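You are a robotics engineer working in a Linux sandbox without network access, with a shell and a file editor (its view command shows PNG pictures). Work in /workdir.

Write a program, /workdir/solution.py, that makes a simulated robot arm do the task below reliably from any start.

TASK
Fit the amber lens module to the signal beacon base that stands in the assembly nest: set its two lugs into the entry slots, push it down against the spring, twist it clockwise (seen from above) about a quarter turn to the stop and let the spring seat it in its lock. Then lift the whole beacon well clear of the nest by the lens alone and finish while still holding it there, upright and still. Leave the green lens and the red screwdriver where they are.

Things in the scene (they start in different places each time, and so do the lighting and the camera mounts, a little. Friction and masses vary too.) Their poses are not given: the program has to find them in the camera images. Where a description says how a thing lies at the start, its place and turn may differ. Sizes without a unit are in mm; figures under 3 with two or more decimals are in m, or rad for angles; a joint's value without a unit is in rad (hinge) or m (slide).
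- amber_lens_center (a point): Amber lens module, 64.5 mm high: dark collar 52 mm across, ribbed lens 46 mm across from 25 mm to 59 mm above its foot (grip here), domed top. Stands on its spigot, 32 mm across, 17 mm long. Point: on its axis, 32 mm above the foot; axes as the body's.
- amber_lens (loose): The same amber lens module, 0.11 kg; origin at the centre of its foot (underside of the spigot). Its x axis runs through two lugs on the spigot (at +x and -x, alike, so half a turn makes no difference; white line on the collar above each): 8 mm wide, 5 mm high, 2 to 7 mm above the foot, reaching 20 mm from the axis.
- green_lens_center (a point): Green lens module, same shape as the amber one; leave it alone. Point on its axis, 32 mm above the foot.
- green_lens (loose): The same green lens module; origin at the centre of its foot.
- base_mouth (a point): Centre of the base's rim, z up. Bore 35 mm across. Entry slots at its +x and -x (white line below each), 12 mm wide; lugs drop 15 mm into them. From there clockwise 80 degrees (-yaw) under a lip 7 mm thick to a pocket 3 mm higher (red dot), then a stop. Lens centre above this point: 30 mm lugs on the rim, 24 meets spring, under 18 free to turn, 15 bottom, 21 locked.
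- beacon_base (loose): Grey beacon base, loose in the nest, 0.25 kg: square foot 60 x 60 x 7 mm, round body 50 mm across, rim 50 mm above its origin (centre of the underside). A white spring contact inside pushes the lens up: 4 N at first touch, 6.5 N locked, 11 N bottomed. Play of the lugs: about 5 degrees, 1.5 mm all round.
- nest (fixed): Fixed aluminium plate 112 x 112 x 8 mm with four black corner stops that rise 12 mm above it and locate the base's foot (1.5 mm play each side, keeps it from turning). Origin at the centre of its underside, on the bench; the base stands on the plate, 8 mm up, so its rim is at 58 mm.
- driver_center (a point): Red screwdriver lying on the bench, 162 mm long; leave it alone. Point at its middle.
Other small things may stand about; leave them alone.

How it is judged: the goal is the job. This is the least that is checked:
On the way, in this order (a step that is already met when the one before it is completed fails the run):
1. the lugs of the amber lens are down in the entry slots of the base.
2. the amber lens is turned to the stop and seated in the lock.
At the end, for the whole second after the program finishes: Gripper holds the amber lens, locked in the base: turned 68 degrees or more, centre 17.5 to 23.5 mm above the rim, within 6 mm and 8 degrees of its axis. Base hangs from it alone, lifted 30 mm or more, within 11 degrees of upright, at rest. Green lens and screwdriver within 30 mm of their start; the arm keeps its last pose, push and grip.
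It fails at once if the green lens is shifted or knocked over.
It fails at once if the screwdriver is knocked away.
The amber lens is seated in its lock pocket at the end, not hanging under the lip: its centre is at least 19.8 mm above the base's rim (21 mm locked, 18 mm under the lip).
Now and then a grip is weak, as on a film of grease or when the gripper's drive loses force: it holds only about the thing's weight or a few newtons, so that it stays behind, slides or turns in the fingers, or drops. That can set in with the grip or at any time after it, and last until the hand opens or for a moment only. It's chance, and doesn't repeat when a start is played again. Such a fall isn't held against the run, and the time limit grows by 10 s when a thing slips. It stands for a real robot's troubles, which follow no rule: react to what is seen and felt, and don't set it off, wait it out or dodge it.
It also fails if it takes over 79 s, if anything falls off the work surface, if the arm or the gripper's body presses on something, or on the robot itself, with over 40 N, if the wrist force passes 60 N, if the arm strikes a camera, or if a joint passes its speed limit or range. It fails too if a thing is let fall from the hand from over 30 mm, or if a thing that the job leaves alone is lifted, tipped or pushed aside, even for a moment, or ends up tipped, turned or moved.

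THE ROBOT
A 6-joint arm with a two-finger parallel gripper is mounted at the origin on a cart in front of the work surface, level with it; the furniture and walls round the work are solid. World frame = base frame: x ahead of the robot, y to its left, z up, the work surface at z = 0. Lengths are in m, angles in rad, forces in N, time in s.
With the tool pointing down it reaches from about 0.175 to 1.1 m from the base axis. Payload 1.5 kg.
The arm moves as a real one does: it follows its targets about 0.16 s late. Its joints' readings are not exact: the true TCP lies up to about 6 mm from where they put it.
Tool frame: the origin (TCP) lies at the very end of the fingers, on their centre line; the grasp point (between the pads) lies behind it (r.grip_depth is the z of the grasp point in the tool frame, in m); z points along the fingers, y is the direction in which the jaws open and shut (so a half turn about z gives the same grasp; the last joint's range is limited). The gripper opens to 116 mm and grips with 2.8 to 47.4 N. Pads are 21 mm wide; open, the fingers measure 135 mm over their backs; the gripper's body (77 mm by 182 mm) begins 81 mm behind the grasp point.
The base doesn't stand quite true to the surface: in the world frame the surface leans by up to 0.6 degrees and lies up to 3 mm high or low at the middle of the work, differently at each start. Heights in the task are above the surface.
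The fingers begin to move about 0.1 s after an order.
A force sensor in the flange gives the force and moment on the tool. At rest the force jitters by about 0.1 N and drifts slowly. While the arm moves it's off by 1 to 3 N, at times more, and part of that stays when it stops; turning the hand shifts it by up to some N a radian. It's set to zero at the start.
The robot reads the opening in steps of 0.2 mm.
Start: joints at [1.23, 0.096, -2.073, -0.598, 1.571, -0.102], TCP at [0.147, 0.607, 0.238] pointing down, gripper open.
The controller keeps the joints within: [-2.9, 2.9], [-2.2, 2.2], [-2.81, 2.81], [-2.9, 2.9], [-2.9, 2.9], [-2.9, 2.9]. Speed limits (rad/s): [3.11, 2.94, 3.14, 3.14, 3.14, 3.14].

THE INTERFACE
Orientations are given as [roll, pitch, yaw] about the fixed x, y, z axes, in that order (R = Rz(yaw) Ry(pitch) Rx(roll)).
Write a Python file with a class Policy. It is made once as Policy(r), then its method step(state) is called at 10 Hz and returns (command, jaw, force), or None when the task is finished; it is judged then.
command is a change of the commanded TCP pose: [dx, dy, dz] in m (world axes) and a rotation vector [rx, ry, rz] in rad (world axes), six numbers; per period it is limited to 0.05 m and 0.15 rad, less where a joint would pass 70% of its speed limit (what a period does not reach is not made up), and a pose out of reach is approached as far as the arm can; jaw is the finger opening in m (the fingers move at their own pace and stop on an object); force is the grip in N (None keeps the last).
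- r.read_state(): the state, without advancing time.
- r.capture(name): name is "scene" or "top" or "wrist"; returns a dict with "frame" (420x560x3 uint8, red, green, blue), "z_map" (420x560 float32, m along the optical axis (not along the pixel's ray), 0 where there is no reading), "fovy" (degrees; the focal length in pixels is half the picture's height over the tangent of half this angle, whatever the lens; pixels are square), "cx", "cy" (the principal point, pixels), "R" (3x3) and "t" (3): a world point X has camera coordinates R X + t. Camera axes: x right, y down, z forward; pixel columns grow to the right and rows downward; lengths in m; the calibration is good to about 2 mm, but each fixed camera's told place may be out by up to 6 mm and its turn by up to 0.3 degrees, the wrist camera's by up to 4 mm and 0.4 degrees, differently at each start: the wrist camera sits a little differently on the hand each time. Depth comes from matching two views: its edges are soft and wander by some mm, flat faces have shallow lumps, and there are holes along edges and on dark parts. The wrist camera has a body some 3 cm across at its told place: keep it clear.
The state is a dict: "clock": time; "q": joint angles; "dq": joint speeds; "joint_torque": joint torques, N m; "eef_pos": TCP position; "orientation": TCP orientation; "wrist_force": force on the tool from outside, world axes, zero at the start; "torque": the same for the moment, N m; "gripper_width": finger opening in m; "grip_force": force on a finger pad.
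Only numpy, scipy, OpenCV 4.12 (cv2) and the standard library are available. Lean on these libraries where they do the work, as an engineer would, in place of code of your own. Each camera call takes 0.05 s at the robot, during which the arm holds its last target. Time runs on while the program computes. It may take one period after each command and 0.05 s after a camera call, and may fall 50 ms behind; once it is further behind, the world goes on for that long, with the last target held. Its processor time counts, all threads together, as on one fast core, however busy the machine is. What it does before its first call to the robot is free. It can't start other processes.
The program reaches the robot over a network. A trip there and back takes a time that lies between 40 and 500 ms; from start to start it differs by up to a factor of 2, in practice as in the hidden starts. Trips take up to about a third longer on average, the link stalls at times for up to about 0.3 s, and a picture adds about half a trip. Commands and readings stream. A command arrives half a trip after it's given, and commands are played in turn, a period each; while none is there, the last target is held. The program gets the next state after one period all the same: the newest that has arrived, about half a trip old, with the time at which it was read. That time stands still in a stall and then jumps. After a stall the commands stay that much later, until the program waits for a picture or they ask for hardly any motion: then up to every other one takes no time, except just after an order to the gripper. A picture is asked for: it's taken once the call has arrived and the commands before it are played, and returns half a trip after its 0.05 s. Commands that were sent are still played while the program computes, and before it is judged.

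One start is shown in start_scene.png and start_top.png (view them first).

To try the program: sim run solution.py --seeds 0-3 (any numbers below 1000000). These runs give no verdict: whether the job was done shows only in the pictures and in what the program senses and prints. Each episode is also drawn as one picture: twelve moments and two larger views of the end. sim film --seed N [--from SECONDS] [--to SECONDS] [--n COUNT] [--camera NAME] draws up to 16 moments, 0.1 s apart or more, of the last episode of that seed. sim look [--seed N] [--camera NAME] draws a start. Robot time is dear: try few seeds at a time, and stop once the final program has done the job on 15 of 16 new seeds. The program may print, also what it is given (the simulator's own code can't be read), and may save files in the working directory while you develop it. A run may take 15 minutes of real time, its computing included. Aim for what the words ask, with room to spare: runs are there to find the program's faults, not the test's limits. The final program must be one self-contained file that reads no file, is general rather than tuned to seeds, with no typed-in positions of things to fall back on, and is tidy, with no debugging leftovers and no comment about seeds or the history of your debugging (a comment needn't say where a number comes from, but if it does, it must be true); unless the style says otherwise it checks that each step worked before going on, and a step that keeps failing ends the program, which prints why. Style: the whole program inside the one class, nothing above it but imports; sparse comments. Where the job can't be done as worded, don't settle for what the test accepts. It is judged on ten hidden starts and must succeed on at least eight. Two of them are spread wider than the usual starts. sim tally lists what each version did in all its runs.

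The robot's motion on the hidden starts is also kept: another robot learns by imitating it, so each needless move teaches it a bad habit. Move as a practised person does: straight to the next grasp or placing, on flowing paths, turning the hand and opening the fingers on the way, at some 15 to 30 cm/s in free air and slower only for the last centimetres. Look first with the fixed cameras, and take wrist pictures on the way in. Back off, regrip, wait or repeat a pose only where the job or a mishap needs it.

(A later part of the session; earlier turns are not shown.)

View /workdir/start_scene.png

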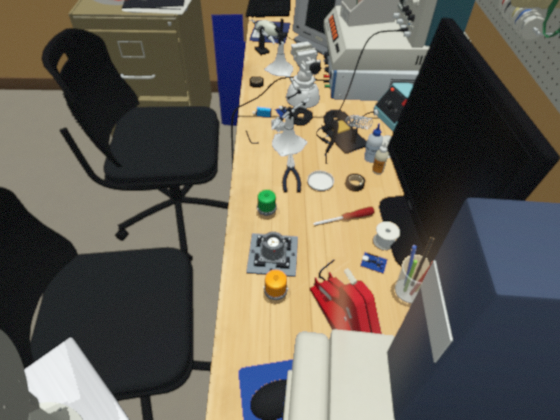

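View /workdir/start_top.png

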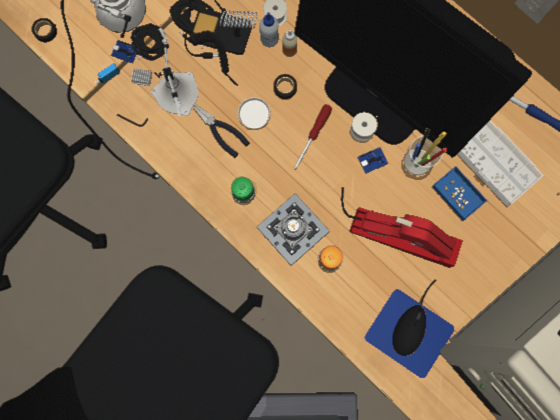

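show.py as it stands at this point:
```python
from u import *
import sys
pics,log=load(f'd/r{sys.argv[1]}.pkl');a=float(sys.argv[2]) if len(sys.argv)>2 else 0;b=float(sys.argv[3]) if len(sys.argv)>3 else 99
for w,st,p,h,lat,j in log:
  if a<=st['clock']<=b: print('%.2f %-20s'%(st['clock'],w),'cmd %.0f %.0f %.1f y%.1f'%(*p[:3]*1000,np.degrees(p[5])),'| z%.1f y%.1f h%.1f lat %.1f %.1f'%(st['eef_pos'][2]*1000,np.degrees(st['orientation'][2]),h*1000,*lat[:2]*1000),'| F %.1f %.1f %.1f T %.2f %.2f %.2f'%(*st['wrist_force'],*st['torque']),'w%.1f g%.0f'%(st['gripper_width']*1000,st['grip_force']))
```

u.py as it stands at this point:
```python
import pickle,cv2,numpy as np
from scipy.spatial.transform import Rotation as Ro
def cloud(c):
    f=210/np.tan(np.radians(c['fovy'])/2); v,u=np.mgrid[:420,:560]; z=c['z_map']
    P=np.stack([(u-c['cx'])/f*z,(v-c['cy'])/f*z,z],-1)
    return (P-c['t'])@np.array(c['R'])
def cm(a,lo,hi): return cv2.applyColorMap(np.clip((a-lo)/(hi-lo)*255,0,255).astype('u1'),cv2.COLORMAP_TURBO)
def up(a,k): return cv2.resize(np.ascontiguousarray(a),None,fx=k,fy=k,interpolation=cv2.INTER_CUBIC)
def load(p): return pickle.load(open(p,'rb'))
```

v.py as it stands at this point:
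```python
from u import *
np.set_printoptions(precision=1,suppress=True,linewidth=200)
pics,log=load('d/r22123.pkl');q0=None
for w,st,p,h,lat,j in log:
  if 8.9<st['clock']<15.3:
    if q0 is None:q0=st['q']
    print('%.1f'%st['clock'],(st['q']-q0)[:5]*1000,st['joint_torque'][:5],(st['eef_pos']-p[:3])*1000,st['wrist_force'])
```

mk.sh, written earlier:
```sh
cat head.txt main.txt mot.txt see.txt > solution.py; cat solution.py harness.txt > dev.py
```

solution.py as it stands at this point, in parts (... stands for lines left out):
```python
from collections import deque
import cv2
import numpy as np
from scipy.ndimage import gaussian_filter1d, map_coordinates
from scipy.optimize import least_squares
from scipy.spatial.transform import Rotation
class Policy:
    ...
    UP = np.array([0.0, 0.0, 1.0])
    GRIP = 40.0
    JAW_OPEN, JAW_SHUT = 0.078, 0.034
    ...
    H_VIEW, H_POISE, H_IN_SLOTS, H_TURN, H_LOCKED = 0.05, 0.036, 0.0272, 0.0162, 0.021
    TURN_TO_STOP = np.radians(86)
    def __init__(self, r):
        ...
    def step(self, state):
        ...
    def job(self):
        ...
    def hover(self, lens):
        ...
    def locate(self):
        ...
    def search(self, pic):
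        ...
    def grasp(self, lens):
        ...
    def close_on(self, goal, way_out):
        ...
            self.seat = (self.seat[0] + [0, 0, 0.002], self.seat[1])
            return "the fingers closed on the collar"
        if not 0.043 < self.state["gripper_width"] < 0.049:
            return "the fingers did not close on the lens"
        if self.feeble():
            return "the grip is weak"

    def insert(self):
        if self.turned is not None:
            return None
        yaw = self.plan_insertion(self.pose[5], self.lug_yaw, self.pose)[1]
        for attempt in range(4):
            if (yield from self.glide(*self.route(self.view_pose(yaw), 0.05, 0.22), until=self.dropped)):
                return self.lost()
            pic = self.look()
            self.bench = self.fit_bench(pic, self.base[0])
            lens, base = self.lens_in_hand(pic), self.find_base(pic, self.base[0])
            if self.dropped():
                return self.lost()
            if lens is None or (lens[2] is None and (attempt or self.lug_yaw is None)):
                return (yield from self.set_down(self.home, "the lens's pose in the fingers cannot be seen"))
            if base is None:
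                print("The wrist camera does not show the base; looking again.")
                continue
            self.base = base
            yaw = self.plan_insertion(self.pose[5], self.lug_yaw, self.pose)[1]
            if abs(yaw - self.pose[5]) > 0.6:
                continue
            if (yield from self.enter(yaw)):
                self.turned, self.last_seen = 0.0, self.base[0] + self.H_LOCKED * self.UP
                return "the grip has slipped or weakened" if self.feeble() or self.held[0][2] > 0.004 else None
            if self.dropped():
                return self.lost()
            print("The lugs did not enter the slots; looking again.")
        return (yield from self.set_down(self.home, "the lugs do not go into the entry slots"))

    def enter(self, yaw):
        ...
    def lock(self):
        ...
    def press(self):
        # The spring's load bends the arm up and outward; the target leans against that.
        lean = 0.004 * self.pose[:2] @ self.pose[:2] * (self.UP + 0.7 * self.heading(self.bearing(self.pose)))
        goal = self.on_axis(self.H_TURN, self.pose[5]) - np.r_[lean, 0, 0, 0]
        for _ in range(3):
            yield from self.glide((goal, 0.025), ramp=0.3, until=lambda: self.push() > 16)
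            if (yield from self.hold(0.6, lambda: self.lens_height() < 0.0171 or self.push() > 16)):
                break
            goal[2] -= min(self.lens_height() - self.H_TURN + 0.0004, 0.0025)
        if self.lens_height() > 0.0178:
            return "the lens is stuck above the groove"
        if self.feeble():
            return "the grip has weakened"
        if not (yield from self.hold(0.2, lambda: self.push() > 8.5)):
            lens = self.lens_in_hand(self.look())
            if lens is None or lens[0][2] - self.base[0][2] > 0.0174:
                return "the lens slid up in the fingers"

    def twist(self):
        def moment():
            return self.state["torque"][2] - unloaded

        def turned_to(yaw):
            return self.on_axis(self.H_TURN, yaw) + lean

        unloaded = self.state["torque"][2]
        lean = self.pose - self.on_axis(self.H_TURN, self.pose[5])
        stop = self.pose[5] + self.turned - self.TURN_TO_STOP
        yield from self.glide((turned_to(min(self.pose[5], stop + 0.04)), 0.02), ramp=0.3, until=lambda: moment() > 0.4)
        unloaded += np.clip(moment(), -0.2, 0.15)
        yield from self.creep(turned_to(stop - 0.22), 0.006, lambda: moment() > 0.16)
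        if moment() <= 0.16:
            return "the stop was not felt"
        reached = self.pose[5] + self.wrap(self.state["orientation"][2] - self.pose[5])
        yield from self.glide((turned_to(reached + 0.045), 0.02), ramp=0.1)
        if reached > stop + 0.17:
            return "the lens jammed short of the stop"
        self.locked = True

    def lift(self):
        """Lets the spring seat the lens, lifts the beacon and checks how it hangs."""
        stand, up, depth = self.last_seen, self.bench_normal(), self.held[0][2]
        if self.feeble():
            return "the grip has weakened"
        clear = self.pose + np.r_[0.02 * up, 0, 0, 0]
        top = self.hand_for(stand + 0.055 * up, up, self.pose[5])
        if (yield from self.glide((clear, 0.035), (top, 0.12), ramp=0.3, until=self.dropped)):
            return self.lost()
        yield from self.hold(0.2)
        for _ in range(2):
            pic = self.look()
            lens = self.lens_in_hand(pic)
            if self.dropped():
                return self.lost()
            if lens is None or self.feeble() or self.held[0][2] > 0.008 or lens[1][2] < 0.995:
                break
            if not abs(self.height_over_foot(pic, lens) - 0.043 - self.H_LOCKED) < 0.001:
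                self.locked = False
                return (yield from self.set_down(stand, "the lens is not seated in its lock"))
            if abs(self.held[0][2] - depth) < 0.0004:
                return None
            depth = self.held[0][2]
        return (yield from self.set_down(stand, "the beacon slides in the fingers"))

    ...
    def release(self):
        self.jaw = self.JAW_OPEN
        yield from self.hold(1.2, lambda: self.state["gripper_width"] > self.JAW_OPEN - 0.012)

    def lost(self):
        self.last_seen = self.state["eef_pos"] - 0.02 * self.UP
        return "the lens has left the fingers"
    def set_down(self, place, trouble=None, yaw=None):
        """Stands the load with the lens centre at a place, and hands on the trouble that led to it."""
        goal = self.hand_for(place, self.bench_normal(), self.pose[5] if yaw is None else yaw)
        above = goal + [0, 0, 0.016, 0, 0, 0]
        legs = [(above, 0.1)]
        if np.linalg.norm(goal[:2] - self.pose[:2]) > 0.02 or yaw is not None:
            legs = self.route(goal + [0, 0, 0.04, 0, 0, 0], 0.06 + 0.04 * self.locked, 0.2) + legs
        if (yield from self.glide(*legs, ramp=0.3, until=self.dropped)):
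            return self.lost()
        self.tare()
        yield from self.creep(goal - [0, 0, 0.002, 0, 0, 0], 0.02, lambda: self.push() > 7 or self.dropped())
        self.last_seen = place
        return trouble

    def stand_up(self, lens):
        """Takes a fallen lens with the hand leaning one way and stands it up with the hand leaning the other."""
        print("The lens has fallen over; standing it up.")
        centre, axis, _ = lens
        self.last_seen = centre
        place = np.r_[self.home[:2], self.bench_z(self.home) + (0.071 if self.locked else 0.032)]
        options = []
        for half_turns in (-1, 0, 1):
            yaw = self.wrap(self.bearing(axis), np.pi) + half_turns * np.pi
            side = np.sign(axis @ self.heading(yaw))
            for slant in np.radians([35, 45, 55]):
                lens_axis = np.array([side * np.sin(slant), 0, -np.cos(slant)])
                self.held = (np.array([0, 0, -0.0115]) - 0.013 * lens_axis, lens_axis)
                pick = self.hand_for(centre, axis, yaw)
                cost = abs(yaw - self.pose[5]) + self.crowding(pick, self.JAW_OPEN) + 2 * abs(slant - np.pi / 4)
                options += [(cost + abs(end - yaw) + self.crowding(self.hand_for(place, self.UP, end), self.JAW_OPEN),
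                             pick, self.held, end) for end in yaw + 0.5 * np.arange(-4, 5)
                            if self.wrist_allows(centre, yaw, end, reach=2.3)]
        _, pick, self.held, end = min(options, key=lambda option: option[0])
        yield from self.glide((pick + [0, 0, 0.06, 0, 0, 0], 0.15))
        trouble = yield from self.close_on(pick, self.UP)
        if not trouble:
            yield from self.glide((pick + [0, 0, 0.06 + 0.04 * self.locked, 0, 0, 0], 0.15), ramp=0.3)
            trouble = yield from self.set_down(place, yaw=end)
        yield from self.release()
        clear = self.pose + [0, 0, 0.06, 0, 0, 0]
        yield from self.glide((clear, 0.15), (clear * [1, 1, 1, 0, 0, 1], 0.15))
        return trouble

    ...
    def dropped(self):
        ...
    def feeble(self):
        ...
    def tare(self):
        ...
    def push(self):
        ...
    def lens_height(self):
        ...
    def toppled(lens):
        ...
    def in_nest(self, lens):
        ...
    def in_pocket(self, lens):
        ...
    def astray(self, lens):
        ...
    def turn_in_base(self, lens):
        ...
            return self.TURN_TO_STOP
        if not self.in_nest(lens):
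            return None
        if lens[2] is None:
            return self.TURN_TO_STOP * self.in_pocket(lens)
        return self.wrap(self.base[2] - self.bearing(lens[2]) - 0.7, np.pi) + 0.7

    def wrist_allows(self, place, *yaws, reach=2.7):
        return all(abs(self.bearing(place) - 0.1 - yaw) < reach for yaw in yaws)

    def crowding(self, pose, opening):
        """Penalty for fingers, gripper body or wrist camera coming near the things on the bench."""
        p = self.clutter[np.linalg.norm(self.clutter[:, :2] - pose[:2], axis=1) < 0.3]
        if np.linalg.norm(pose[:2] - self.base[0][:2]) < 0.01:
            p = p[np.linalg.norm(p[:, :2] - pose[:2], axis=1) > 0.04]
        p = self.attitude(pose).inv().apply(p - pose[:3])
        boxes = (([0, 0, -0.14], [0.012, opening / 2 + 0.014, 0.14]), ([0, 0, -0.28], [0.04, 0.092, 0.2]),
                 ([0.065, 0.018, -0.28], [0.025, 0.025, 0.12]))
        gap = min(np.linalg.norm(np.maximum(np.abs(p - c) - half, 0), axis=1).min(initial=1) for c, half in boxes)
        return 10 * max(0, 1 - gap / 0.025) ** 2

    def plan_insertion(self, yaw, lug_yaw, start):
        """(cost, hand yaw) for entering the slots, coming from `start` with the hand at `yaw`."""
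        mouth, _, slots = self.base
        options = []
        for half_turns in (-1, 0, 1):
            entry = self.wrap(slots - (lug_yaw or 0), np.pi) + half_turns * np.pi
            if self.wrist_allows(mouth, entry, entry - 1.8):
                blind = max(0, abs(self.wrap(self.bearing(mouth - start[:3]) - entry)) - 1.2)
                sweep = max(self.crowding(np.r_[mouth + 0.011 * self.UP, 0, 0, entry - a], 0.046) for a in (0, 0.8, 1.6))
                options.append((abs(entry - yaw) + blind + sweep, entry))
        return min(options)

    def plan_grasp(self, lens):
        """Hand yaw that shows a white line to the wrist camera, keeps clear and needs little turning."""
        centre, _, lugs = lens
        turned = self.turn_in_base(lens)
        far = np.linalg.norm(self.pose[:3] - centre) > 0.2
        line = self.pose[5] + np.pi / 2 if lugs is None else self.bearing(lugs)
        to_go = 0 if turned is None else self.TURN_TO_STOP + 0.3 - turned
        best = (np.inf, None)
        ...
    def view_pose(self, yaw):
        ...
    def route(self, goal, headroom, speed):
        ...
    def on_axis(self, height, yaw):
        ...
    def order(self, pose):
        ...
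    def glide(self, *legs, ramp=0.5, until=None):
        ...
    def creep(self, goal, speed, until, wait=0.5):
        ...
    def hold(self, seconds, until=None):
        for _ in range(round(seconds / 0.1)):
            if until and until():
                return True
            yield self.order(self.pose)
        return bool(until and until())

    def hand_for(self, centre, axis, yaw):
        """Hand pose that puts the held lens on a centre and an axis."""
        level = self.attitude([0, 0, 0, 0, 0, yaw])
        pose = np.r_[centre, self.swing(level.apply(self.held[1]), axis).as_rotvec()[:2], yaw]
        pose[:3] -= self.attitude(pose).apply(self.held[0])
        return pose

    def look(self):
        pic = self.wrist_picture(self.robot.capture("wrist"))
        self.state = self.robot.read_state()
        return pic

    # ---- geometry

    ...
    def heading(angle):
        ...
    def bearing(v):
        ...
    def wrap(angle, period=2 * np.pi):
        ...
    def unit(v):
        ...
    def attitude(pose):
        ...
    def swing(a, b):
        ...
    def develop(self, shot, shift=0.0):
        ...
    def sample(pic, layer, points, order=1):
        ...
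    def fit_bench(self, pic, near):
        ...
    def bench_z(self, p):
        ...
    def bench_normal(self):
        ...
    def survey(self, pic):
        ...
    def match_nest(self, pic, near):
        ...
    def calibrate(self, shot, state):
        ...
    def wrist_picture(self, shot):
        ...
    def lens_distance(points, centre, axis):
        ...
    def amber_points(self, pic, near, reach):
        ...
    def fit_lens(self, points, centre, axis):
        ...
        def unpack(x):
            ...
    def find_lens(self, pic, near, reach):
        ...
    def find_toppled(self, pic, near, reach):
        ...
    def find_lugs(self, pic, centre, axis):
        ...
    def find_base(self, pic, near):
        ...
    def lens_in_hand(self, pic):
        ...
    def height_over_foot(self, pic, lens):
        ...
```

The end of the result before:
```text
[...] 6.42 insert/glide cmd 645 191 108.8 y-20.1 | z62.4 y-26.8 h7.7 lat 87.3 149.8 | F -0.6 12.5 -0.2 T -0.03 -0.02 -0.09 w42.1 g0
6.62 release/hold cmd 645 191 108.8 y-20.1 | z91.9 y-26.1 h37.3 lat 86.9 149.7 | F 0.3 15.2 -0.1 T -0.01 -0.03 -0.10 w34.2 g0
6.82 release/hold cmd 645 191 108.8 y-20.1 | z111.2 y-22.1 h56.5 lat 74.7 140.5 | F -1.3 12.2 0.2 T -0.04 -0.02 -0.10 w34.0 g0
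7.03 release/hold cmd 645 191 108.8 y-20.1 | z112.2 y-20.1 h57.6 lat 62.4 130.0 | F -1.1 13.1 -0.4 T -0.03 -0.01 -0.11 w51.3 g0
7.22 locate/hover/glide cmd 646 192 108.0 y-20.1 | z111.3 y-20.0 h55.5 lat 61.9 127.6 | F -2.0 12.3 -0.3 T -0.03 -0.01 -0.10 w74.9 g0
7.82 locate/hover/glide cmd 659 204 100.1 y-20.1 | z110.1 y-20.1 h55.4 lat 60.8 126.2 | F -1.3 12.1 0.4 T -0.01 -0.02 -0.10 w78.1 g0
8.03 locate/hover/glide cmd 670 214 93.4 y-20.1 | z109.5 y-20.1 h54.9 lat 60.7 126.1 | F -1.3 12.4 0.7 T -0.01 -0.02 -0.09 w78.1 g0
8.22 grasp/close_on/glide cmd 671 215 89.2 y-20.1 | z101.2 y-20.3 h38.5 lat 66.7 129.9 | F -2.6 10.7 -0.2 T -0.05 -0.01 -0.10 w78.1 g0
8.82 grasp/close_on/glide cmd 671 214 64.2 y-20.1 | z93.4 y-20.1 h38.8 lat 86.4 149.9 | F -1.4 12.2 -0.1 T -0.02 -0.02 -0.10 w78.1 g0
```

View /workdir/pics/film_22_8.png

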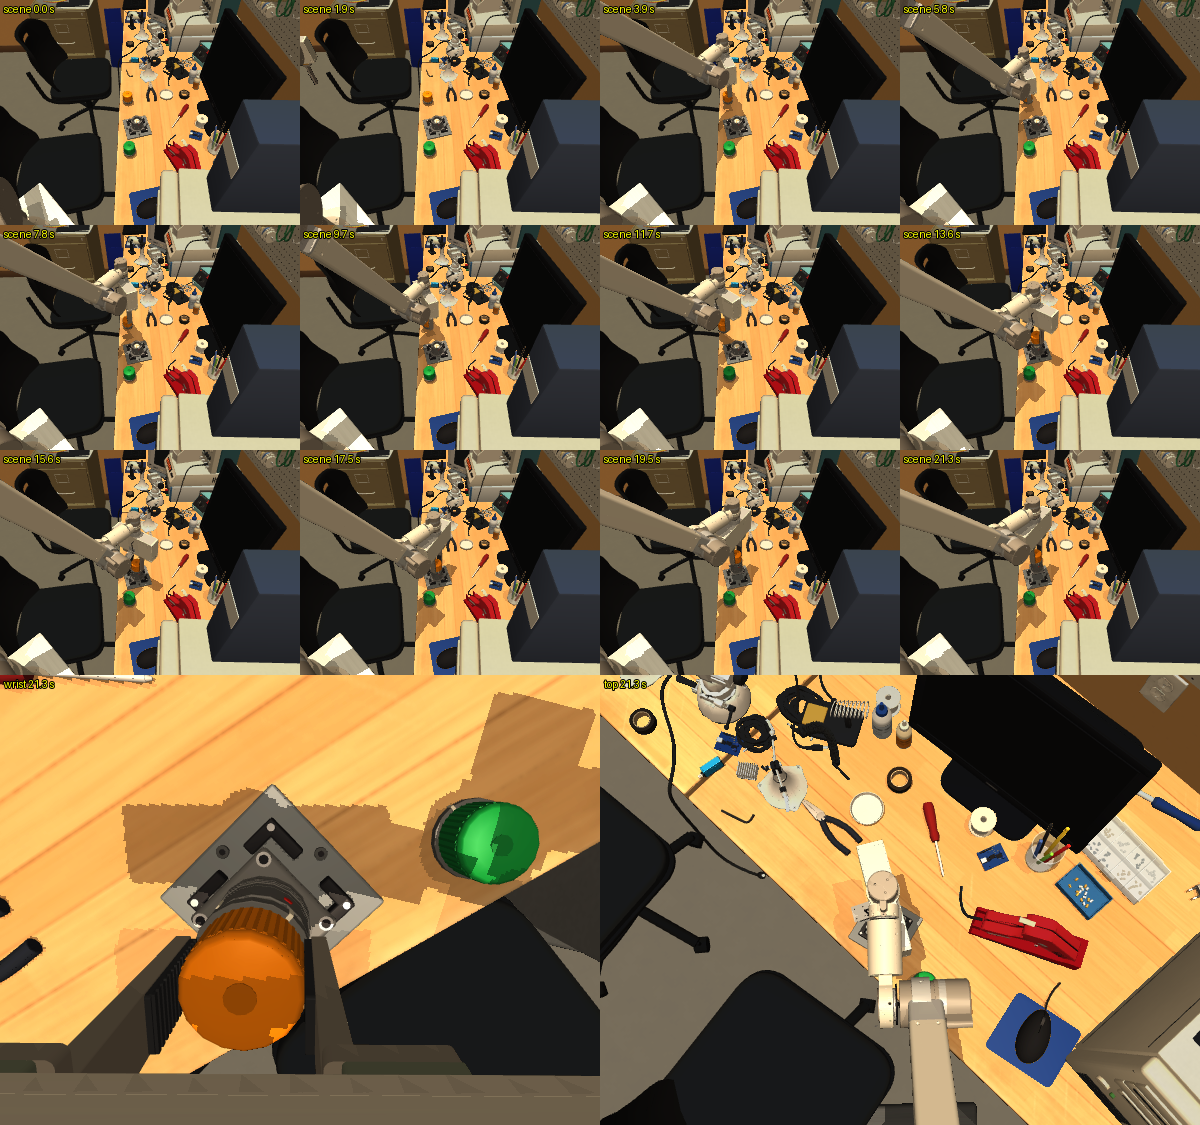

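```bash
cd /workdir; python3 - <<'E'
exec(open('ed.py').read())
s=open('main.txt').read()
s=between(s,"    def twist(","    def lift(",'''    def twist(self):
        def resists(limit):
            """Whether the moment has risen faster than the sensor's zero drifts as the hand turns."""
            nonlocal zero, reached
            turn = self.wrap(self.state["orientation"][2] - reached)
            reached += turn
            zero = min(self.state["torque"][2], zero + 0.45 * abs(turn))
            return self.state["torque"][2] - zero > limit

        def turned_to(yaw):
            return self.on_axis(self.H_TURN, yaw) + lean

        zero, reached = self.state["torque"][2], self.pose[5]
        lean = self.pose - self.on_axis(self.H_TURN, self.pose[5])
        stop = self.pose[5] + self.turned - self.TURN_TO_STOP
        if not (yield from self.glide((turned_to(min(self.pose[5], stop + 0.04)), 0.02), ramp=0.3,
                                      until=lambda: resists(0.3))):
            yield from self.creep(turned_to(stop - 0.22), 0.006, lambda: resists(0.14))
        if not resists(0.14):
            return "the stop was not felt"
        yield from self.glide((turned_to(reached + 0.045), 0.02), ramp=0.1)
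        if reached > stop + 0.17:
            return "the lens jammed short of the stop"
        self.locked = True

''')
s=sub(s,"lean = 0.004 * self.pose[:2] @ self.pose[:2] * (self.UP + 0.7 * self.heading(self.bearing(self.pose)))",
 "sag = 0.0008 + 0.0035 * self.pose[:2] @ self.pose[:2]\n        lean = sag * (self.UP + 0.6 * self.heading(self.bearing(self.pose)))")
s=sub(s,"""        clear = self.pose + np.r_[0.02 * up, 0, 0, 0]
        top = self.hand_for(stand + 0.055 * up, up, self.pose[5])
        if (yield from self.glide((clear, 0.035), (top, 0.12), ramp=0.3, until=self.dropped)):
            return self.lost()
""","""        clear, top = (self.hand_for(stand + rise * up, up, self.pose[5]) for rise in (0.013, 0.055))
        if (yield from self.glide((clear, 0.035), (top, 0.12), ramp=0.3, until=self.feeble)):
            return (yield from self.set_down(stand, "the grip has weakened"))
""")
s=sub(s,"above = goal + [0, 0, 0.016, 0, 0, 0]\n","above = goal + [0, 0, np.clip(self.pose[2] - goal[2], 0.004, 0.016), 0, 0, 0]\n")
s=sub(s,"""            if (yield from self.glide(*self.route(self.view_pose(yaw), 0.05, 0.22), until=self.dropped)):
                return self.lost()
""","""            if (yield from self.glide(*self.route(self.view_pose(yaw), 0.05, 0.22), until=giving_way)):
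                return (yield from self.set_down(self.last_seen, "the grip has weakened"))
""")
s=sub(s,"""    def insert(self):
""","""    def insert(self):
        def giving_way():
            return self.dropped() or (self.feeble() and np.linalg.norm(self.pose[:2] - self.last_seen[:2]) < 0.015)

""")
open('main.txt','w').write(s)
s=open('mot.txt').read()
s=between(s,"    def hand_for(","    def look(",'''    def hand_for(self, centre, axis, yaw):
        """Hand pose that puts the held lens on a centre and an axis; a tilt within the lugs' play is left alone."""
        level = self.attitude([0, 0, 0, 0, 0, yaw])
        tilt = self.swing(level.apply(self.held[1]), axis).as_rotvec()[:2]
        pose = np.r_[centre - 0.025 * axis, tilt * (1 - 0.022 / max(np.linalg.norm(tilt), 0.022)), yaw]
        pose[:3] -= self.attitude(pose).apply(self.held[0] - 0.025 * self.held[1])
        return pose

''')
open('mot.txt','w').write(s)
E
sh mk.sh; cp dev.py t1.py; cat >> t1.py <<'E'
_H=Policy
class Policy(_H):
    n=0
    def step(s,st):
        o=super().step(st)
        if o and s.where()=='insert/glide':
            s.n+=1
        if o and 9<=s.n<=11 and s.where()=='insert/glide': o=(o[0],.052,o[2])
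        return o
    def find_toppled(s,*a):
        l=super().find_toppled(*a); print('  toppled',s.state['clock'],l); return l
E
sim run t1.py --seeds 11-13
```

```text
seed 11: ran (23.1 s, 0.07 s of it while the program computed)
  peaks (forces smoothed over 0.04 s; joint_speed as a share of its limit): {'wrist_N': 12.31, 'joint_speed': 0.42}
  printed:
    tag 04572
    Taking a new grip: the lens has left the fingers
      13.8 held [-0.8  0.4 -4.3] [ 0.5 -0.7] 35
      enter True yaw 77 lat [1.  0.5] base [0.59 0.06] slots -68
      twist 84.7 h 16.4..17.0 lat [1.1 1.2] F 12 t 2.6
      21.7 held [-0.9  0.2 -4.2] [ 0.9 -0.5] 35
      standoff 21.29 tilt 0.7 up 55
    Done: the beacon is locked and hangs from its lens.
      min grip 0.0
seed 12: ran (61.68 s, 1.12 s of it while the program computed)
  peaks (forces smoothed over 0.04 s; joint_speed as a share of its limit): {'wrist_N': 8.96, 'joint_speed': 0.56}
  printed:
    tag 19680
    Taking a new grip: the lens has left the fingers
      toppled 8.4417 (array([ 0.53007981, -0.02921509,  0.03026803]), array([ 0.78504411,  0.61538794, -0.07073497]), None)
      toppled 9.5333 (array([ 0.52996056, -0.02944189,  0.03034296]), array([ 0.78208663,  0.61765566, -0.08271636]), None)
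    The lens has fallen over; standing it up.
      toppled 21.15 (array([ 0.41479592, -0.06311953,  0.0293379 ]), array([-0.92934184,  0.35495701, -0.10163297]), None)
      toppled 22.2417 (array([ 0.41512253, -0.06342387,  0.02949959]), array([-0.91965647,  0.37877441, -0.10373971]), None)
    The lens has fallen over; standing it up.
    Taking a new grip: the fingers did not close on the lens
      toppled 29.5417 (array([ 0.41482767, -0.0633021 ,  0.02950514]), array([-0.92274976,  0.36939147, -0.10992186]), None)
      toppled 30.0167 (array([ 0.41505624, -0.06348786,  0.02963075]), array([-0.92048655,  0.37381779, -0.11386299]), None)
    The lens has fallen over; standing it up.
    Taking a new grip: the fingers did not close on the lens
      toppled 37.3167 (array([ 0.41479745, -0.06335465,  0.02940925]), array([-0.92172586,  0.37403523, -0.10256259]), None)
      toppled 37.8083 (array([ 0.41482383, -0.06364202,  0.02946698]), array([-0.9204454 ,  0.37782853, -0.10012921]), None)
    The lens has fallen over; standing it up.
    Taking a new grip: the fingers did not close on the lens
      toppled 45.0833 (array([ 0.41475715, -0.06355753,  0.02960406]), array([-0.91389314,  0.39166607, -0.10675679]), None)
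      toppled 45.525 (array([ 0.4147995 , -0.0633924 ,  0.02945526]), array([-0.92222284,  0.37186756, -0.10592235]), None)
    The lens has fallen over; standing it up.
    Taking a new grip: the fingers did not close on the lens
      toppled 52.8 (array([ 0.41494797, -0.06345089,  0.0294527 ]), array([-0.91703814,  0.38435708, -0.10635166]), None)
      toppled 53.2583 (array([ 0.4149819 , -0.06337104,  0.02958297]), array([-0.92003563,  0.37523573, -0.11283874]), None)
    The lens has fallen over; standing it up.
    Taking a new grip: the fingers did not close on the lens
    Stopped: seven grips did not get the job done
      min grip 0.0
seed 13: ran (22.39 s, 0.07 s of it while the program computed)
  peaks (forces smoothed over 0.04 s; joint_speed as a share of its limit): {'wrist_N': 11.03, 'joint_speed': 0.37}
  printed:
    tag 36323
      7.6 held None [0. 0.] None
    Taking a new grip: the lens has left the fingers
      13.5 held [-0.6  0.1 -3.8] [-0.5  0.2] 41
      enter True yaw 82 lat [1.  0.4] base [0.67 0.04] slots -58
      twist 84.4 h 16.6..16.9 lat [0.6 0.7] F 11 t 2.5
      21.0 held [-0.5  0.2 -3.7] [-0.8  0.2] 41
      standoff 21.35 tilt 0.8 up 55
    Done: the beacon is locked and hangs from its lens.
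      min grip 0.0
seed 11 drawn, picture: /workdir/pics/film_25_11.png
seed 12 drawn, picture: /workdir/pics/film_25_12.png
seed 13 drawn, picture: /workdir/pics/film_25_13.png
3 run
```

View /workdir/pics/film_25_12.png

```bash
cd /workdir; python3 show.py 19680 9.5 28 | sed 's/  */ /g' | awk 'NR%3==0'; sim film --seed 12 --from 11 --to 20 --n 16 --camera wrist
```

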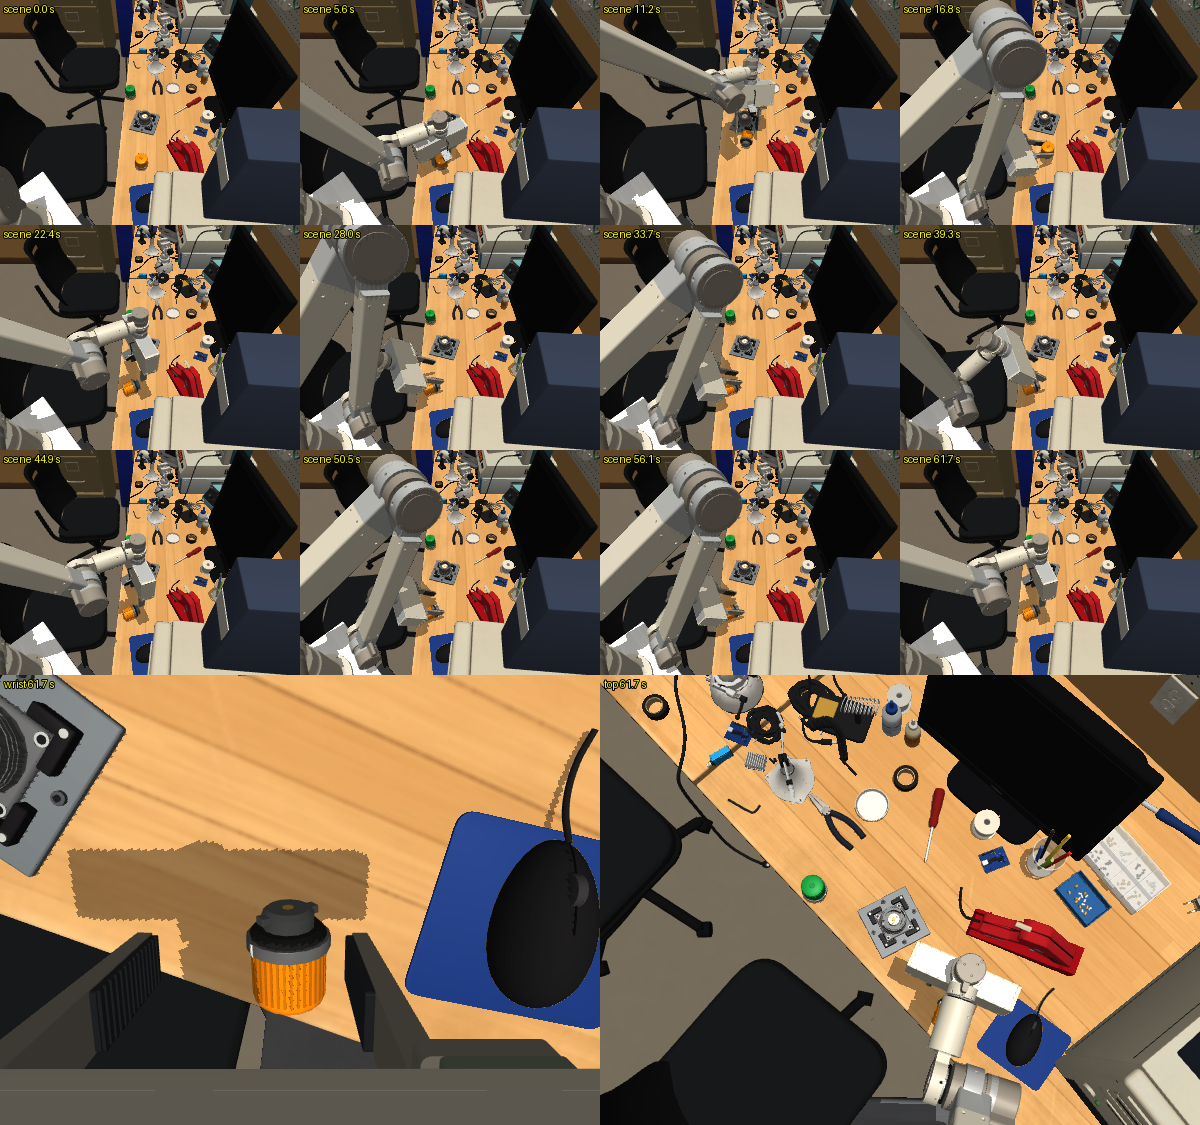

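```text
9.96 stand_up/glide cmd 531 -29 89.1 y104.2 | z91.1 y114.0 h40.3 lat -56.0 -88.5 | F 0.0 -1.1 -0.1 T 0.05 0.01 0.04 w78.1 g0
10.26 stand_up/glide cmd 532 -28 87.3 y89.4 | z88.4 y110.2 h37.7 lat -61.2 -91.1 | F -0.1 -0.4 -0.5 T 0.02 0.01 0.03 w78.1 g0
10.56 stand_up/glide cmd 532 -27 85.5 y74.6 | z90.1 y97.8 h40.0 lat -60.5 -91.2 | F -0.3 -0.8 1.4 T 0.12 -0.09 0.04 w78.1 g0
10.86 stand_up/glide cmd 533 -27 83.7 y59.8 | z88.2 y84.0 h39.2 lat -61.8 -90.1 | F -0.7 -0.2 1.0 T 0.16 -0.19 0.05 w78.1 g0
11.16 stand_up/glide cmd 534 -26 82.0 y45.3 | z86.4 y70.2 h38.8 lat -62.8 -88.2 | F -0.6 -1.0 0.2 T 0.24 -0.26 0.06 w78.1 g0
11.46 stand_up/glide cmd 535 -26 81.1 y38.5 | z84.6 y55.6 h38.4 lat -63.3 -85.5 | F -2.0 0.7 1.2 T 0.26 -0.33 0.05 w78.1 g0
11.76 stand_up/close_on/glide cmd 535 -26 66.5 y38.3 | z83.1 y42.0 h37.8 lat -62.7 -82.6 | F -1.7 2.0 0.5 T 0.30 -0.41 0.08 w78.1 g0
12.06 stand_up/close_on/glide cmd 535 -26 31.3 y38.3 | z81.1 y38.3 h36.0 lat -61.7 -80.9 | F -0.4 0.8 1.9 T 0.26 -0.39 0.06 w78.1 g0
12.36 stand_up/close_on/glide cmd 535 -26 21.1 y38.3 | z51.6 y38.2 h6.5 lat -58.6 -79.2 | F 0.2 0.9 0.3 T 0.30 -0.40 0.07 w78.1 g0
12.66 stand_up/close_on/hold cmd 535 -26 21.1 y38.3 | z25.8 y38.3 h-19.3 lat -59.9 -79.0 | F -1.8 1.7 0.8 T 0.28 -0.40 0.07 w78.1 g0
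12.96 stand_up/close_on/hold cmd 535 -26 21.1 y38.3 | z22.5 y38.3 h-22.6 lat -60.0 -79.0 | F -0.9 2.0 0.9 T 0.27 -0.40 0.07 w60.5 g0
13.26 stand_up/glide cmd 535 -26 36.1 y38.3 | z22.5 y38.3 h-22.6 lat -60.1 -79.1 | F -1.4 1.8 1.2 T 0.24 -0.44 0.12 w45.4 g40
13.56 stand_up/glide cmd 535 -26 77.3 y38.3 | z22.3 y38.3 h-22.8 lat -60.1 -79.1 | F -2.1 2.6 7.5 T -0.08 0.33 -0.03 w45.4 g40
13.86 stand_up/set_down/glide cmd 531 -29 82.1 y35.9 | z52.8 y38.5 h7.7 lat -63.7 -79.1 | F -0.7 1.2 1.6 T 0.34 -0.51 0.06 w45.4 g40
14.16 stand_up/set_down/glide cmd 519 -37 82.5 y28.3 | z82.0 y37.8 h36.9 lat -60.2 -79.0 | F -0.7 1.9 -0.1 T 0.34 -0.50 0.08 w45.4 g40
14.46 stand_up/set_down/glide cmd 508 -46 82.5 y20.6 | z84.9 y30.7 h39.0 lat -66.4 -80.7 | F 0.2 1.9 -1.2 T 0.35 -0.39 0.05 w45.4 g40
14.76 stand_up/set_down/glide cmd 496 -55 82.5 y12.9 | z85.2 y22.7 h37.5 lat -80.4 -89.2 | F 0.3 1.4 -1.6 T 0.32 -0.20 -0.00 w45.4 g40
15.06 stand_up/set_down/glide cmd 484 -63 82.5 y5.2 | z85.6 y16.6 h35.7 lat -93.4 -97.3 | F -0.1 1.0 -2.9 T 0.29 -0.02 -0.01 w45.4 g40
15.36 stand_up/set_down/glide cmd 472 -72 82.5 y-2.5 | z88.3 y11.5 h35.8 lat -104.4 -105.5 | F 0.7 2.1 -2.7 T 0.22 0.18 -0.04 w45.4 g40
15.66 stand_up/set_down/glide cmd 460 -81 82.5 y-10.2 | z87.5 y6.4 h32.4 lat -116.4 -113.6 | F 0.9 1.4 -0.1 T 0.20 0.37 -0.07 w45.4 g40
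15.96 stand_up/set_down/glide cmd 449 -89 81.3 y-17.5 | z86.5 y0.2 h28.8 lat -128.0 -121.7 | F 1.4 2.1 -0.2 T 0.20 0.53 -0.07 w45.4 g40
16.26 stand_up/set_down/glide cmd 447 -91 60.8 y-19.0 | z84.2 y-8.8 h24.5 lat -142.9 -128.7 | F 0.8 3.1 -1.3 T 0.14 0.73 -0.13 w45.4 g40
16.56 stand_up/set_down/creep cmd 447 -91 54.9 y-19.0 | z93.1 y-17.7 h32.4 lat -126.1 -137.3 | F 2.6 3.2 -0.1 T 0.10 0.71 -0.13 w45.4 g40
16.86 stand_up/set_down/creep cmd 447 -91 49.5 y-19.0 | z80.9 y-18.9 h20.2 lat -120.4 -139.0 | F 1.5 2.1 -0.4 T 0.17 0.78 -0.11 w45.4 g40
17.16 stand_up/set_down/creep cmd 447 -91 44.1 y-19.0 | z76.5 y-19.0 h15.8 lat -118.8 -139.6 | F 1.4 1.8 -1.8 T 0.13 0.75 -0.09 w45.4 g40
17.46 stand_up/set_down/creep/hold cmd 447 -91 40.5 y-19.0 | z71.9 y-19.1 h11.3 lat -117.3 -140.5 | F 1.1 2.4 -1.2 T 0.12 0.74 -0.09 w45.4 g40
17.76 stand_up/set_down/creep/hold cmd 447 -91 40.5 y-19.0 | z67.5 y-19.2 h6.8 lat -115.9 -141.3 | F 0.9 1.8 -1.5 T 0.15 0.75 -0.10 w45.4 g40
18.06 stand_up/release/hold cmd 447 -91 40.5 y-19.0 | z66.4 y-19.1 h5.7 lat -115.5 -141.0 | F 1.3 2.7 -1.4 T 0.14 0.74 -0.09 w45.4 g40
18.36 stand_up/release/hold cmd 447 -91 40.5 y-19.0 | z66.6 y-19.0 h6.0 lat -115.3 -140.1 | F 1.5 2.5 -0.2 T 0.07 0.58 -0.11 w50.6 g0
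18.66 stand_up/glide cmd 447 -91 46.7 y-19.0 | z66.7 y-19.0 h6.0 lat -115.3 -140.1 | F 1.7 2.5 -0.2 T 0.08 0.58 -0.09 w77.6 g0
18.96 stand_up/glide cmd 447 -91 84.2 y-19.0 | z66.7 y-19.0 h6.0 lat -115.3 -140.1 | F 1.4 2.4 -0.1 T 0.09 0.58 -0.10 w78.1 g0
19.26 stand_up/glide cmd 447 -91 100.5 y-19.0 | z86.4 y-19.0 h25.7 lat -113.3 -140.7 | F 2.4 2.6 -1.4 T 0.04 0.62 -0.14 w78.1 g0
19.56 stand_up/glide cmd 447 -91 100.5 y-19.0 | z119.4 y-19.0 h59.2 lat -113.3 -140.7 | F 0.6 1.9 -0.2 T 0.04 0.53 -0.08 w78.1 g0
19.86 stand_up/glide cmd 447 -91 100.5 y-19.0 | z126.4 y-18.8 h68.1 lat -113.4 -140.1 | F 1.7 2.3 -0.5 T -0.00 0.47 -0.07 w78.1 g0
20.16 stand_up/glide cmd 447 -91 100.5 y-19.0 | z124.1 y-18.7 h68.2 lat -118.9 -137.2 | F 1.6 2.6 0.4 T -0.02 0.38 -0.06 w78.1 g0
20.46 stand_up/glide cmd 447 -91 100.5 y-19.0 | z124.1 y-18.6 h70.6 lat -118.4 -136.3 | F 0.4 2.1 0.8 T -0.07 0.20 0.01 w78.1 g0
20.76 locate/hover/glide cmd 445 -89 100.0 y-19.0 | z124.5 y-18.6 h77.0 lat -107.5 -139.5 | F 1.8 1.7 0.1 T -0.14 0.06 0.03 w78.1 g0
21.55 locate/hover/glide cmd 421 -68 91.5 y-19.0 | z126.7 y-19.0 h76.8 lat -105.9 -143.3 | F 1.1 2.7 -0.2 T -0.16 -0.01 0.04 w78.1 g0
21.85 stand_up/glide cmd 415 -63 89.3 y-19.0 | z122.6 y-19.3 h62.3 lat -105.8 -140.9 | F 2.0 2.3 0.9 T -0.17 -0.04 0.04 w78.1 g0
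22.65 stand_up/glide cmd 414 -63 88.1 y-19.5 | z115.3 y-19.0 h62.2 lat -129.3 -118.8 | F 1.5 2.9 -0.5 T -0.15 -0.00 0.03 w78.1 g0
22.95 stand_up/glide cmd 413 -63 86.2 y-20.4 | z115.9 y-19.2 h63.3 lat -127.9 -118.6 | F 1.6 2.6 -0.3 T -0.12 0.01 0.04 w78.1 g0
23.25 stand_up/glide cmd 412 -62 84.3 y-21.2 | z117.3 y-19.9 h66.4 lat -128.0 -118.4 | F 1.7 3.8 0.4 T -0.09 0.18 -0.00 w78.1 g0
23.55 stand_up/glide cmd 412 -62 82.5 y-22.0 | z115.4 y-20.6 h66.2 lat -130.0 -117.7 | F 2.2 3.3 -1.0 T -0.06 0.31 -0.03 w78.1 g0
23.85 stand_up/glide cmd 411 -62 81.6 y-22.4 | z113.6 y-21.4 h65.8 lat -132.5 -116.9 | F 2.7 2.4 -0.7 T -0.01 0.46 -0.09 w78.1 g0
24.15 stand_up/close_on/glide cmd 411 -62 66.9 y-22.4 | z107.7 y-22.0 h60.9 lat -140.3 -114.8 | F 1.4 3.2 -0.3 T 0.03 0.55 -0.12 w78.1 g0
24.45 stand_up/close_on/glide cmd 411 -62 31.7 y-22.4 | z107.5 y-22.4 h60.9 lat -139.5 -115.2 | F 2.2 2.4 0.3 T 0.10 0.53 -0.09 w78.1 g0
24.75 stand_up/close_on/glide cmd 411 -62 21.5 y-22.4 | z78.6 y-22.4 h32.0 lat -137.8 -115.7 | F 1.8 3.9 1.1 T 0.05 0.56 -0.11 w78.1 g0
25.05 stand_up/close_on/hold cmd 411 -62 21.5 y-22.4 | z52.2 y-22.4 h5.6 lat -137.7 -116.0 | F 1.9 2.3 -0.5 T 0.11 0.58 -0.11 w78.1 g0
25.35 stand_up/close_on/hold cmd 411 -62 21.5 y-22.4 | z49.1 y-22.4 h2.5 lat -136.3 -115.9 | F 1.4 2.0 -0.9 T 0.08 0.51 -0.06 w60.5 g0
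25.65 stand_up/close_on/hold cmd 411 -62 21.5 y-22.4 | z48.7 y-22.4 h2.1 lat -136.3 -116.0 | F 1.9 2.3 1.4 T -0.12 0.27 -0.12 w34.2 g1
25.95 stand_up/close_on/hold cmd 411 -62 21.5 y-22.4 | z48.5 y-22.4 h1.9 lat -136.3 -116.0 | F 2.1 1.9 2.3 T -0.27 0.07 -0.13 w34.0 g1
26.25 stand_up/close_on/hold cmd 411 -62 21.5 y-22.4 | z48.4 y-22.4 h1.8 lat -136.3 -116.0 | F 2.0 1.9 2.5 T -0.28 0.07 -0.13 w34.0 g1
26.55 stand_up/release/hold cmd 411 -62 21.5 y-22.4 | z48.4 y-22.4 h1.8 lat -136.3 -116.0 | F 2.0 2.0 2.9 T -0.28 0.05 -0.14 w34.0 g1
26.85 stand_up/release/hold cmd 411 -62 21.5 y-22.4 | z48.2 y-22.4 h1.6 lat -136.4 -116.0 | F 1.5 3.0 -0.1 T 0.06 0.53 -0.09 w51.3 g0
27.15 stand_up/glide cmd 411 -62 27.8 y-22.4 | z48.2 y-22.4 h1.6 lat -136.4 -116.0 | F 1.1 2.8 -0.3 T 0.06 0.53 -0.08 w77.6 g0
27.45 stand_up/glide cmd 411 -62 65.3 y-22.4 | z48.1 y-22.4 h1.5 lat -136.4 -116.0 | F 1.2 3.1 0.2 T 0.06 0.51 -0.09 w78.1 g0
27.75 stand_up/glide cmd 411 -62 81.5 y-22.4 | z66.5 y-22.4 h19.9 lat -134.7 -116.3 | F 1.1 2.7 -0.9 T 0.07 0.56 -0.10 w78.1 g0
picture: /workdir/pics/part_0_12.png
```

```bash
cd /workdir; cat > v.py <<'E'
from u import *
from scipy.optimize import least_squares
np.set_printoptions(precision=4,suppress=True,linewidth=200)
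L=[l[1] for t in ('19680','46700') for l in load(f'd/r{t}.pkl')[1]]
q=np.array([s['q'] for s in L]);p=np.array([s['eef_pos'] for s in L]);R=Ro.from_euler('xyz',[s['orientation'] for s in L]).as_matrix()
print(q.min(0),q.max(0))
e=np.c_[np.cos(q[:,0]),np.sin(q[:,0]),0*q[:,0]];n=np.c_[-e[:,1],e[:,0],0*q[:,0]];U=np.array([0,0,1.])
def d(a): return np.sin(a)[:,None]*e+np.cos(a)[:,None]*U
a1=q[:,1];a2=q[:,1]-q[:,2];a3=a2+q[:,3]
B=[U+0*e,e,n,d(a1),d(a1+np.pi/2),d(a2),d(a2+np.pi/2),d(a3),d(a3+np.pi/2),R[:,:,2]]
A=np.stack([b.ravel() for b in B],1);x,res,*_=np.linalg.lstsq(A,p.ravel(),rcond=None);print(x,np.abs(A@x-p.ravel()).max(),np.abs((d(a3)*R[:,:,2]).sum(1)).max())
E
python3 v.py
```

```text
[-0.3478 -0.3356 -2.7408 -2.9001  1.1754 -2.1648] [ 1.2305  1.056  -1.9687 -0.2797  1.5727  1.425 ]
[ 0.287   0.      0.0639  0.4728  0.      0.4937  0.      0.1685 -0.      0.2413] 9.992007221626409e-16 7.771561172376096e-16
```

```bash
cd /workdir; python3 - <<'E'
exec(open('ed.py').read())
s=open('main.txt').read()
s=between(s,"        options = []\n        for half_turns in (-1, 0, 1):\n            yaw = self.wrap(self.bearing(axis)","        yield from self.glide((pick + [0, 0, 0.06, 0",'''        options = []
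        for yaw in self.wrap(self.bearing(axis), np.pi) + np.array([-np.pi, 0, np.pi]):
            side = np.sign(axis @ self.heading(yaw))
            for slant in np.radians([35, 45, 55, 65]):
                lens_axis = np.array([side * np.sin(slant), 0, -np.cos(slant)])
                self.held = (np.array([0, 0, self.robot.grip_depth]) - 0.013 * lens_axis, lens_axis)
                pick = self.hand_for(centre, axis, yaw)
                if not self.can_lean(pick):
                    continue
                cost = abs(yaw - self.pose[5]) + self.crowding(pick, self.JAW_OPEN) + 2 * abs(slant - np.pi / 4)
                for end in yaw + 0.6 * np.arange(-4, 5):
                    stand = self.hand_for(place, self.UP, end)
                    if self.can_lean(stand):
                        options.append((cost + abs(end - yaw) + self.crowding(stand, self.JAW_OPEN), pick, self.held, end))
        if not options:
            raise RuntimeError("the fallen lens lies where the hand cannot take it")
        _, pick, self.held, end = min(options, key=lambda option: option[0])
''')
s=sub(s,"""    def wrist_allows(self, place, *yaws, reach=2.7):
        return all(abs(self.bearing(place) - 0.1 - yaw) < reach for yaw in yaws)
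""",'''    def wrist_allows(self, place, *yaws, reach=2.7):
        return all(abs(self.bearing(place) - 0.1 - yaw) < reach for yaw in yaws)

    def can_lean(self, pose):
        """Whether the arm reaches a tilted pose with its wrist in the clear (links fitted to the joint readings)."""
        shoulder, offset, upper_arm, forearm, wrist_link, hand_length = 0.287, 0.064, 0.473, 0.494, 0.169, 0.241
        fingers = self.attitude(pose).apply(self.UP)
        wrist = pose[:3] - hand_length * fingers
        outward = self.heading(self.bearing(wrist) - np.arcsin(offset / np.linalg.norm(wrist[:2])))
        pitch = np.arctan2(-fingers[2], fingers @ outward)
        joint = wrist - wrist_link * (np.sin(pitch) * outward + np.cos(pitch) * self.UP)
        r, z = joint @ outward, joint[2] - shoulder
        elbow = np.arccos(np.clip((r * r + z * z - upper_arm ** 2 - forearm ** 2) / (2 * upper_arm * forearm), -1, 1))
        slope = np.arctan2(r, z) + np.arctan2(upper_arm * np.sin(elbow), forearm + upper_arm * np.cos(elbow))
        tall = self.clutter[self.clutter[:, 2] > joint[2] - 0.08]
        return (self.wrist_allows(pose, pose[5], reach=2.3) and 0.3 < elbow < 2.7 and abs(pitch - slope) < 2.75
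                and joint[2] > 0.1 and np.linalg.norm(tall[:, :2] - joint[:2], axis=1).min(initial=1) > 0.14)
''')
s=sub(s,'''self.JAW_OPEN - 0.012)
''','''self.JAW_OPEN - 0.012)
        # A target that the arm could not reach leaves the commanded pose adrift.
        if np.abs(self.state["dq"]).max() < 0.02 and np.linalg.norm(self.state["eef_pos"] - self.pose[:3]) > 0.01:
            self.pose[:3] = self.state["eef_pos"]
''')
open('main.txt','w').write(s)
s=open('harness.txt').read()
s=sub(s,"s.r = r; s.o = o","s.r = r; s.o = o; s.grip_depth = r.grip_depth")
open('harness.txt','w').write(s)
E
sh mk.sh; cat > v.py <<'E'
from u import *
from solution import Policy
class R: grip_depth=-.0115
import time
for tag in ('19680','46700','36323'):
  pics,log=load(f'd/r{tag}.pkl');s=Policy(R());L,s.base=s.survey(s.develop(pics[0][2]));s.home=L[0];s.clutter=s.clutter[np.linalg.norm(s.clutter[:,:2]-s.home[:2],axis=1)>.042]
  s.state=log[0][1]
  for a in range(0,360,45):
    c=np.r_[(s.home[:2]*.8+s.base[0][:2]*.2),.027];s.pose=np.r_[c+[0,0,.06],0,0,0.];ax=s.unit(s.heading(np.radians(a))-[0,0,.1])
    g=s.stand_up((c,ax,None));t=time.time()
    try: next(g);f=g.gi_frame.f_locals;print(tag,a,np.degrees(f['pick'][3:]).round(),round(np.degrees(f['end'])),s.held[1].round(2),round(min(o[0] for o in f['options']),1),round(time.time()-t,2))
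    except RuntimeError as e: print(tag,a,e)
E
python3 v.py | grep -v fallen.over
cat > drop.txt <<'E'
_H=Policy
class Policy(_H):
    n=0
    def step(s,st):
        o=super().step(st)
        if o and s.where()=='insert/glide':
            s.n+=1
        if o and 9<=s.n<=11 and s.where()=='insert/glide': o=(o[0],.052,o[2])
        return o
    def find_toppled(s,*a):
        l=super().find_toppled(*a); print('  toppled',s.state['clock'],l and (l[0].round(3),l[1].round(2))); return l
E
cat dev.py drop.txt > t1.py; sim run t1.py --seeds 12,14,15
```

```text
19680 0 [-0. 29.  0.] -103 [ 0.91  0.   -0.42] 7.9 0.03
19680 45 [-28.  28.  45.] -93 [ 0.82  0.   -0.57] 3.5 0.06
19680 90 [-49.   0.  90.] 21 [ 0.71  0.   -0.71] 6.1 0.06
19680 135 [-28. -28. -45.] 93 [-0.82  0.   -0.57] 3.5 0.02
19680 180 [ -0. -39.   0.] 69 [-0.82  0.   -0.57] 1.5 0.02
19680 225 [ 35. -35.  45.] 45 [-0.71  0.   -0.71] 10.8 0.06
19680 270 [29. -0. 90.] 90 [-0.91  0.   -0.42] 11.7 0.02
19680 315 [ 35.  35. -45.] -45 [ 0.71  0.   -0.71] 10.8 0.04
46700 0 [-0. 39.  0.] -69 [ 0.82  0.   -0.57] 1.8 0.05
46700 45 [-28.  28.  45.] 79 [ 0.82  0.   -0.57] 2.0 0.03
46700 90 [-49.   0.  90.] 90 [ 0.71  0.   -0.71] 1.7 0.06
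46700 135 [-35. -35. -45.] -45 [-0.71  0.   -0.71] 0.9 0.04
46700 180 [ -0. -29.   0.] -34 [-0.91  0.   -0.42] 5.8 0.01
46700 225 [ 21. -21.  45.] 79 [-0.91  0.   -0.42] 2.2 0.01
46700 270 [29. -0. 90.] 90 [-0.91  0.   -0.42] 4.9 0.06
46700 315 [ 35.  35. -45.] -45 [ 0.71  0.   -0.71] 1.4 0.06
36323 0 [-0. 29.  0.] -69 [ 0.91  0.   -0.42] 5.7 0.03
36323 45 [-35.  35.  45.] 45 [ 0.71  0.   -0.71] 10.8 0.03
36323 90 [-49.   0. -90.] -124 [-0.71  0.   -0.71] 12.2 0.06
36323 135 [-28. -28. -45.] -114 [-0.82  0.   -0.57] 2.7 0.02
36323 180 [ -0. -29.   0.] 103 [-0.91  0.   -0.42] 2.7 0.01
36323 225 [ 28. -28.  45.] 79 [-0.82  0.   -0.57] 4.0 0.02
36323 270 [ 49.  -0. -90.] -56 [ 0.71  0.   -0.71] 12.2 0.06
36323 315 [ 21.  21. -45.] -79 [ 0.91  0.   -0.42] 9.7 0.03
seed 12: ran (35.1 s, 0.18 s of it while the program computed)
  peaks (forces smoothed over 0.04 s; joint_speed as a share of its limit): {'wrist_N': 8.96, 'joint_speed': 0.37}
  printed:
    tag 19680
    Taking a new grip: the lens has left the fingers
      toppled 8.4417 (array([ 0.53 , -0.029,  0.03 ]), array([ 0.79,  0.62, -0.07]))
      toppled 9.525 (array([ 0.53 , -0.029,  0.03 ]), array([ 0.78,  0.62, -0.07]))
    The lens has fallen over; standing it up.
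      25.9 held [ 0.2  0.3 -3.5] [-0.7  0.3] -13
      enter True yaw -48 lat [0.9 0.6] base [0.59 0.05] slots -61
      twist 86.7 h 16.7..17.1 lat [1.6 1. ] F 10 t 2.8
      33.7 held [ 0.2  0.2 -3.4] [-0.8  0.5] -13
      standoff 21.22 tilt 0.9 up 55
    Done: the beacon is locked and hangs from its lens.
      min grip 0.0
seed 14: ran (27.18 s, 0.17 s of it while the program computed)
  peaks (forces smoothed over 0.04 s; joint_speed as a share of its limit): {'wrist_N': 12.83, 'joint_speed': 0.36}
  printed:
    tag 14350
    Taking a new grip: the lens has left the fingers
    Taking a new grip: the grip has weakened
      17.8 held [-0.6  0.4 -4.3] [-0.1 -0.1] 0
      enter True yaw -28 lat [1.  0.4] base [ 0.6  -0.01] slots -28
      twist 87.3 h 16.3..17.1 lat [1.5 1.3] F 11 t 2.9
      25.7 held [-0.6  0.5 -4.3] [ 0.  -0.5] 0
      standoff 21.23 tilt 0.5 up 55
    Done: the beacon is locked and hangs from its lens.
      min grip 0.0
seed 15: ran (26.36 s, 0.12 s of it while the program computed)
  peaks (forces smoothed over 0.04 s; joint_speed as a share of its limit): {'wrist_N': 10.03, 'joint_speed': 0.36}
  printed:
    tag 56966
    Taking a new grip: the lens has left the fingers
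      13.5 held [ 0.3 -0.1 -3.5] [-0.6  0.8] -11
      17.3 held [ 0.2 -0.2 -3.4] [-0.4  0.8] -11
      enter True yaw 124 lat [0.8 0.5] base [0.67 0.01] slots -67
      twist 86.8 h 16.4..16.8 lat [1.7 1. ] F 11 t 2.8
      25.0 held [ 0.2  0.  -3.4] [-0.3  0.2] -10
      standoff 21.22 tilt 0.3 up 55
    Done: the beacon is locked and hangs from its lens.
      min grip 0.0
seed 12 drawn, picture: /workdir/pics/film_28_12.png
seed 14 drawn, picture: /workdir/pics/film_28_14.png
seed 15 drawn, picture: /workdir/pics/film_28_15.png
3 run
```

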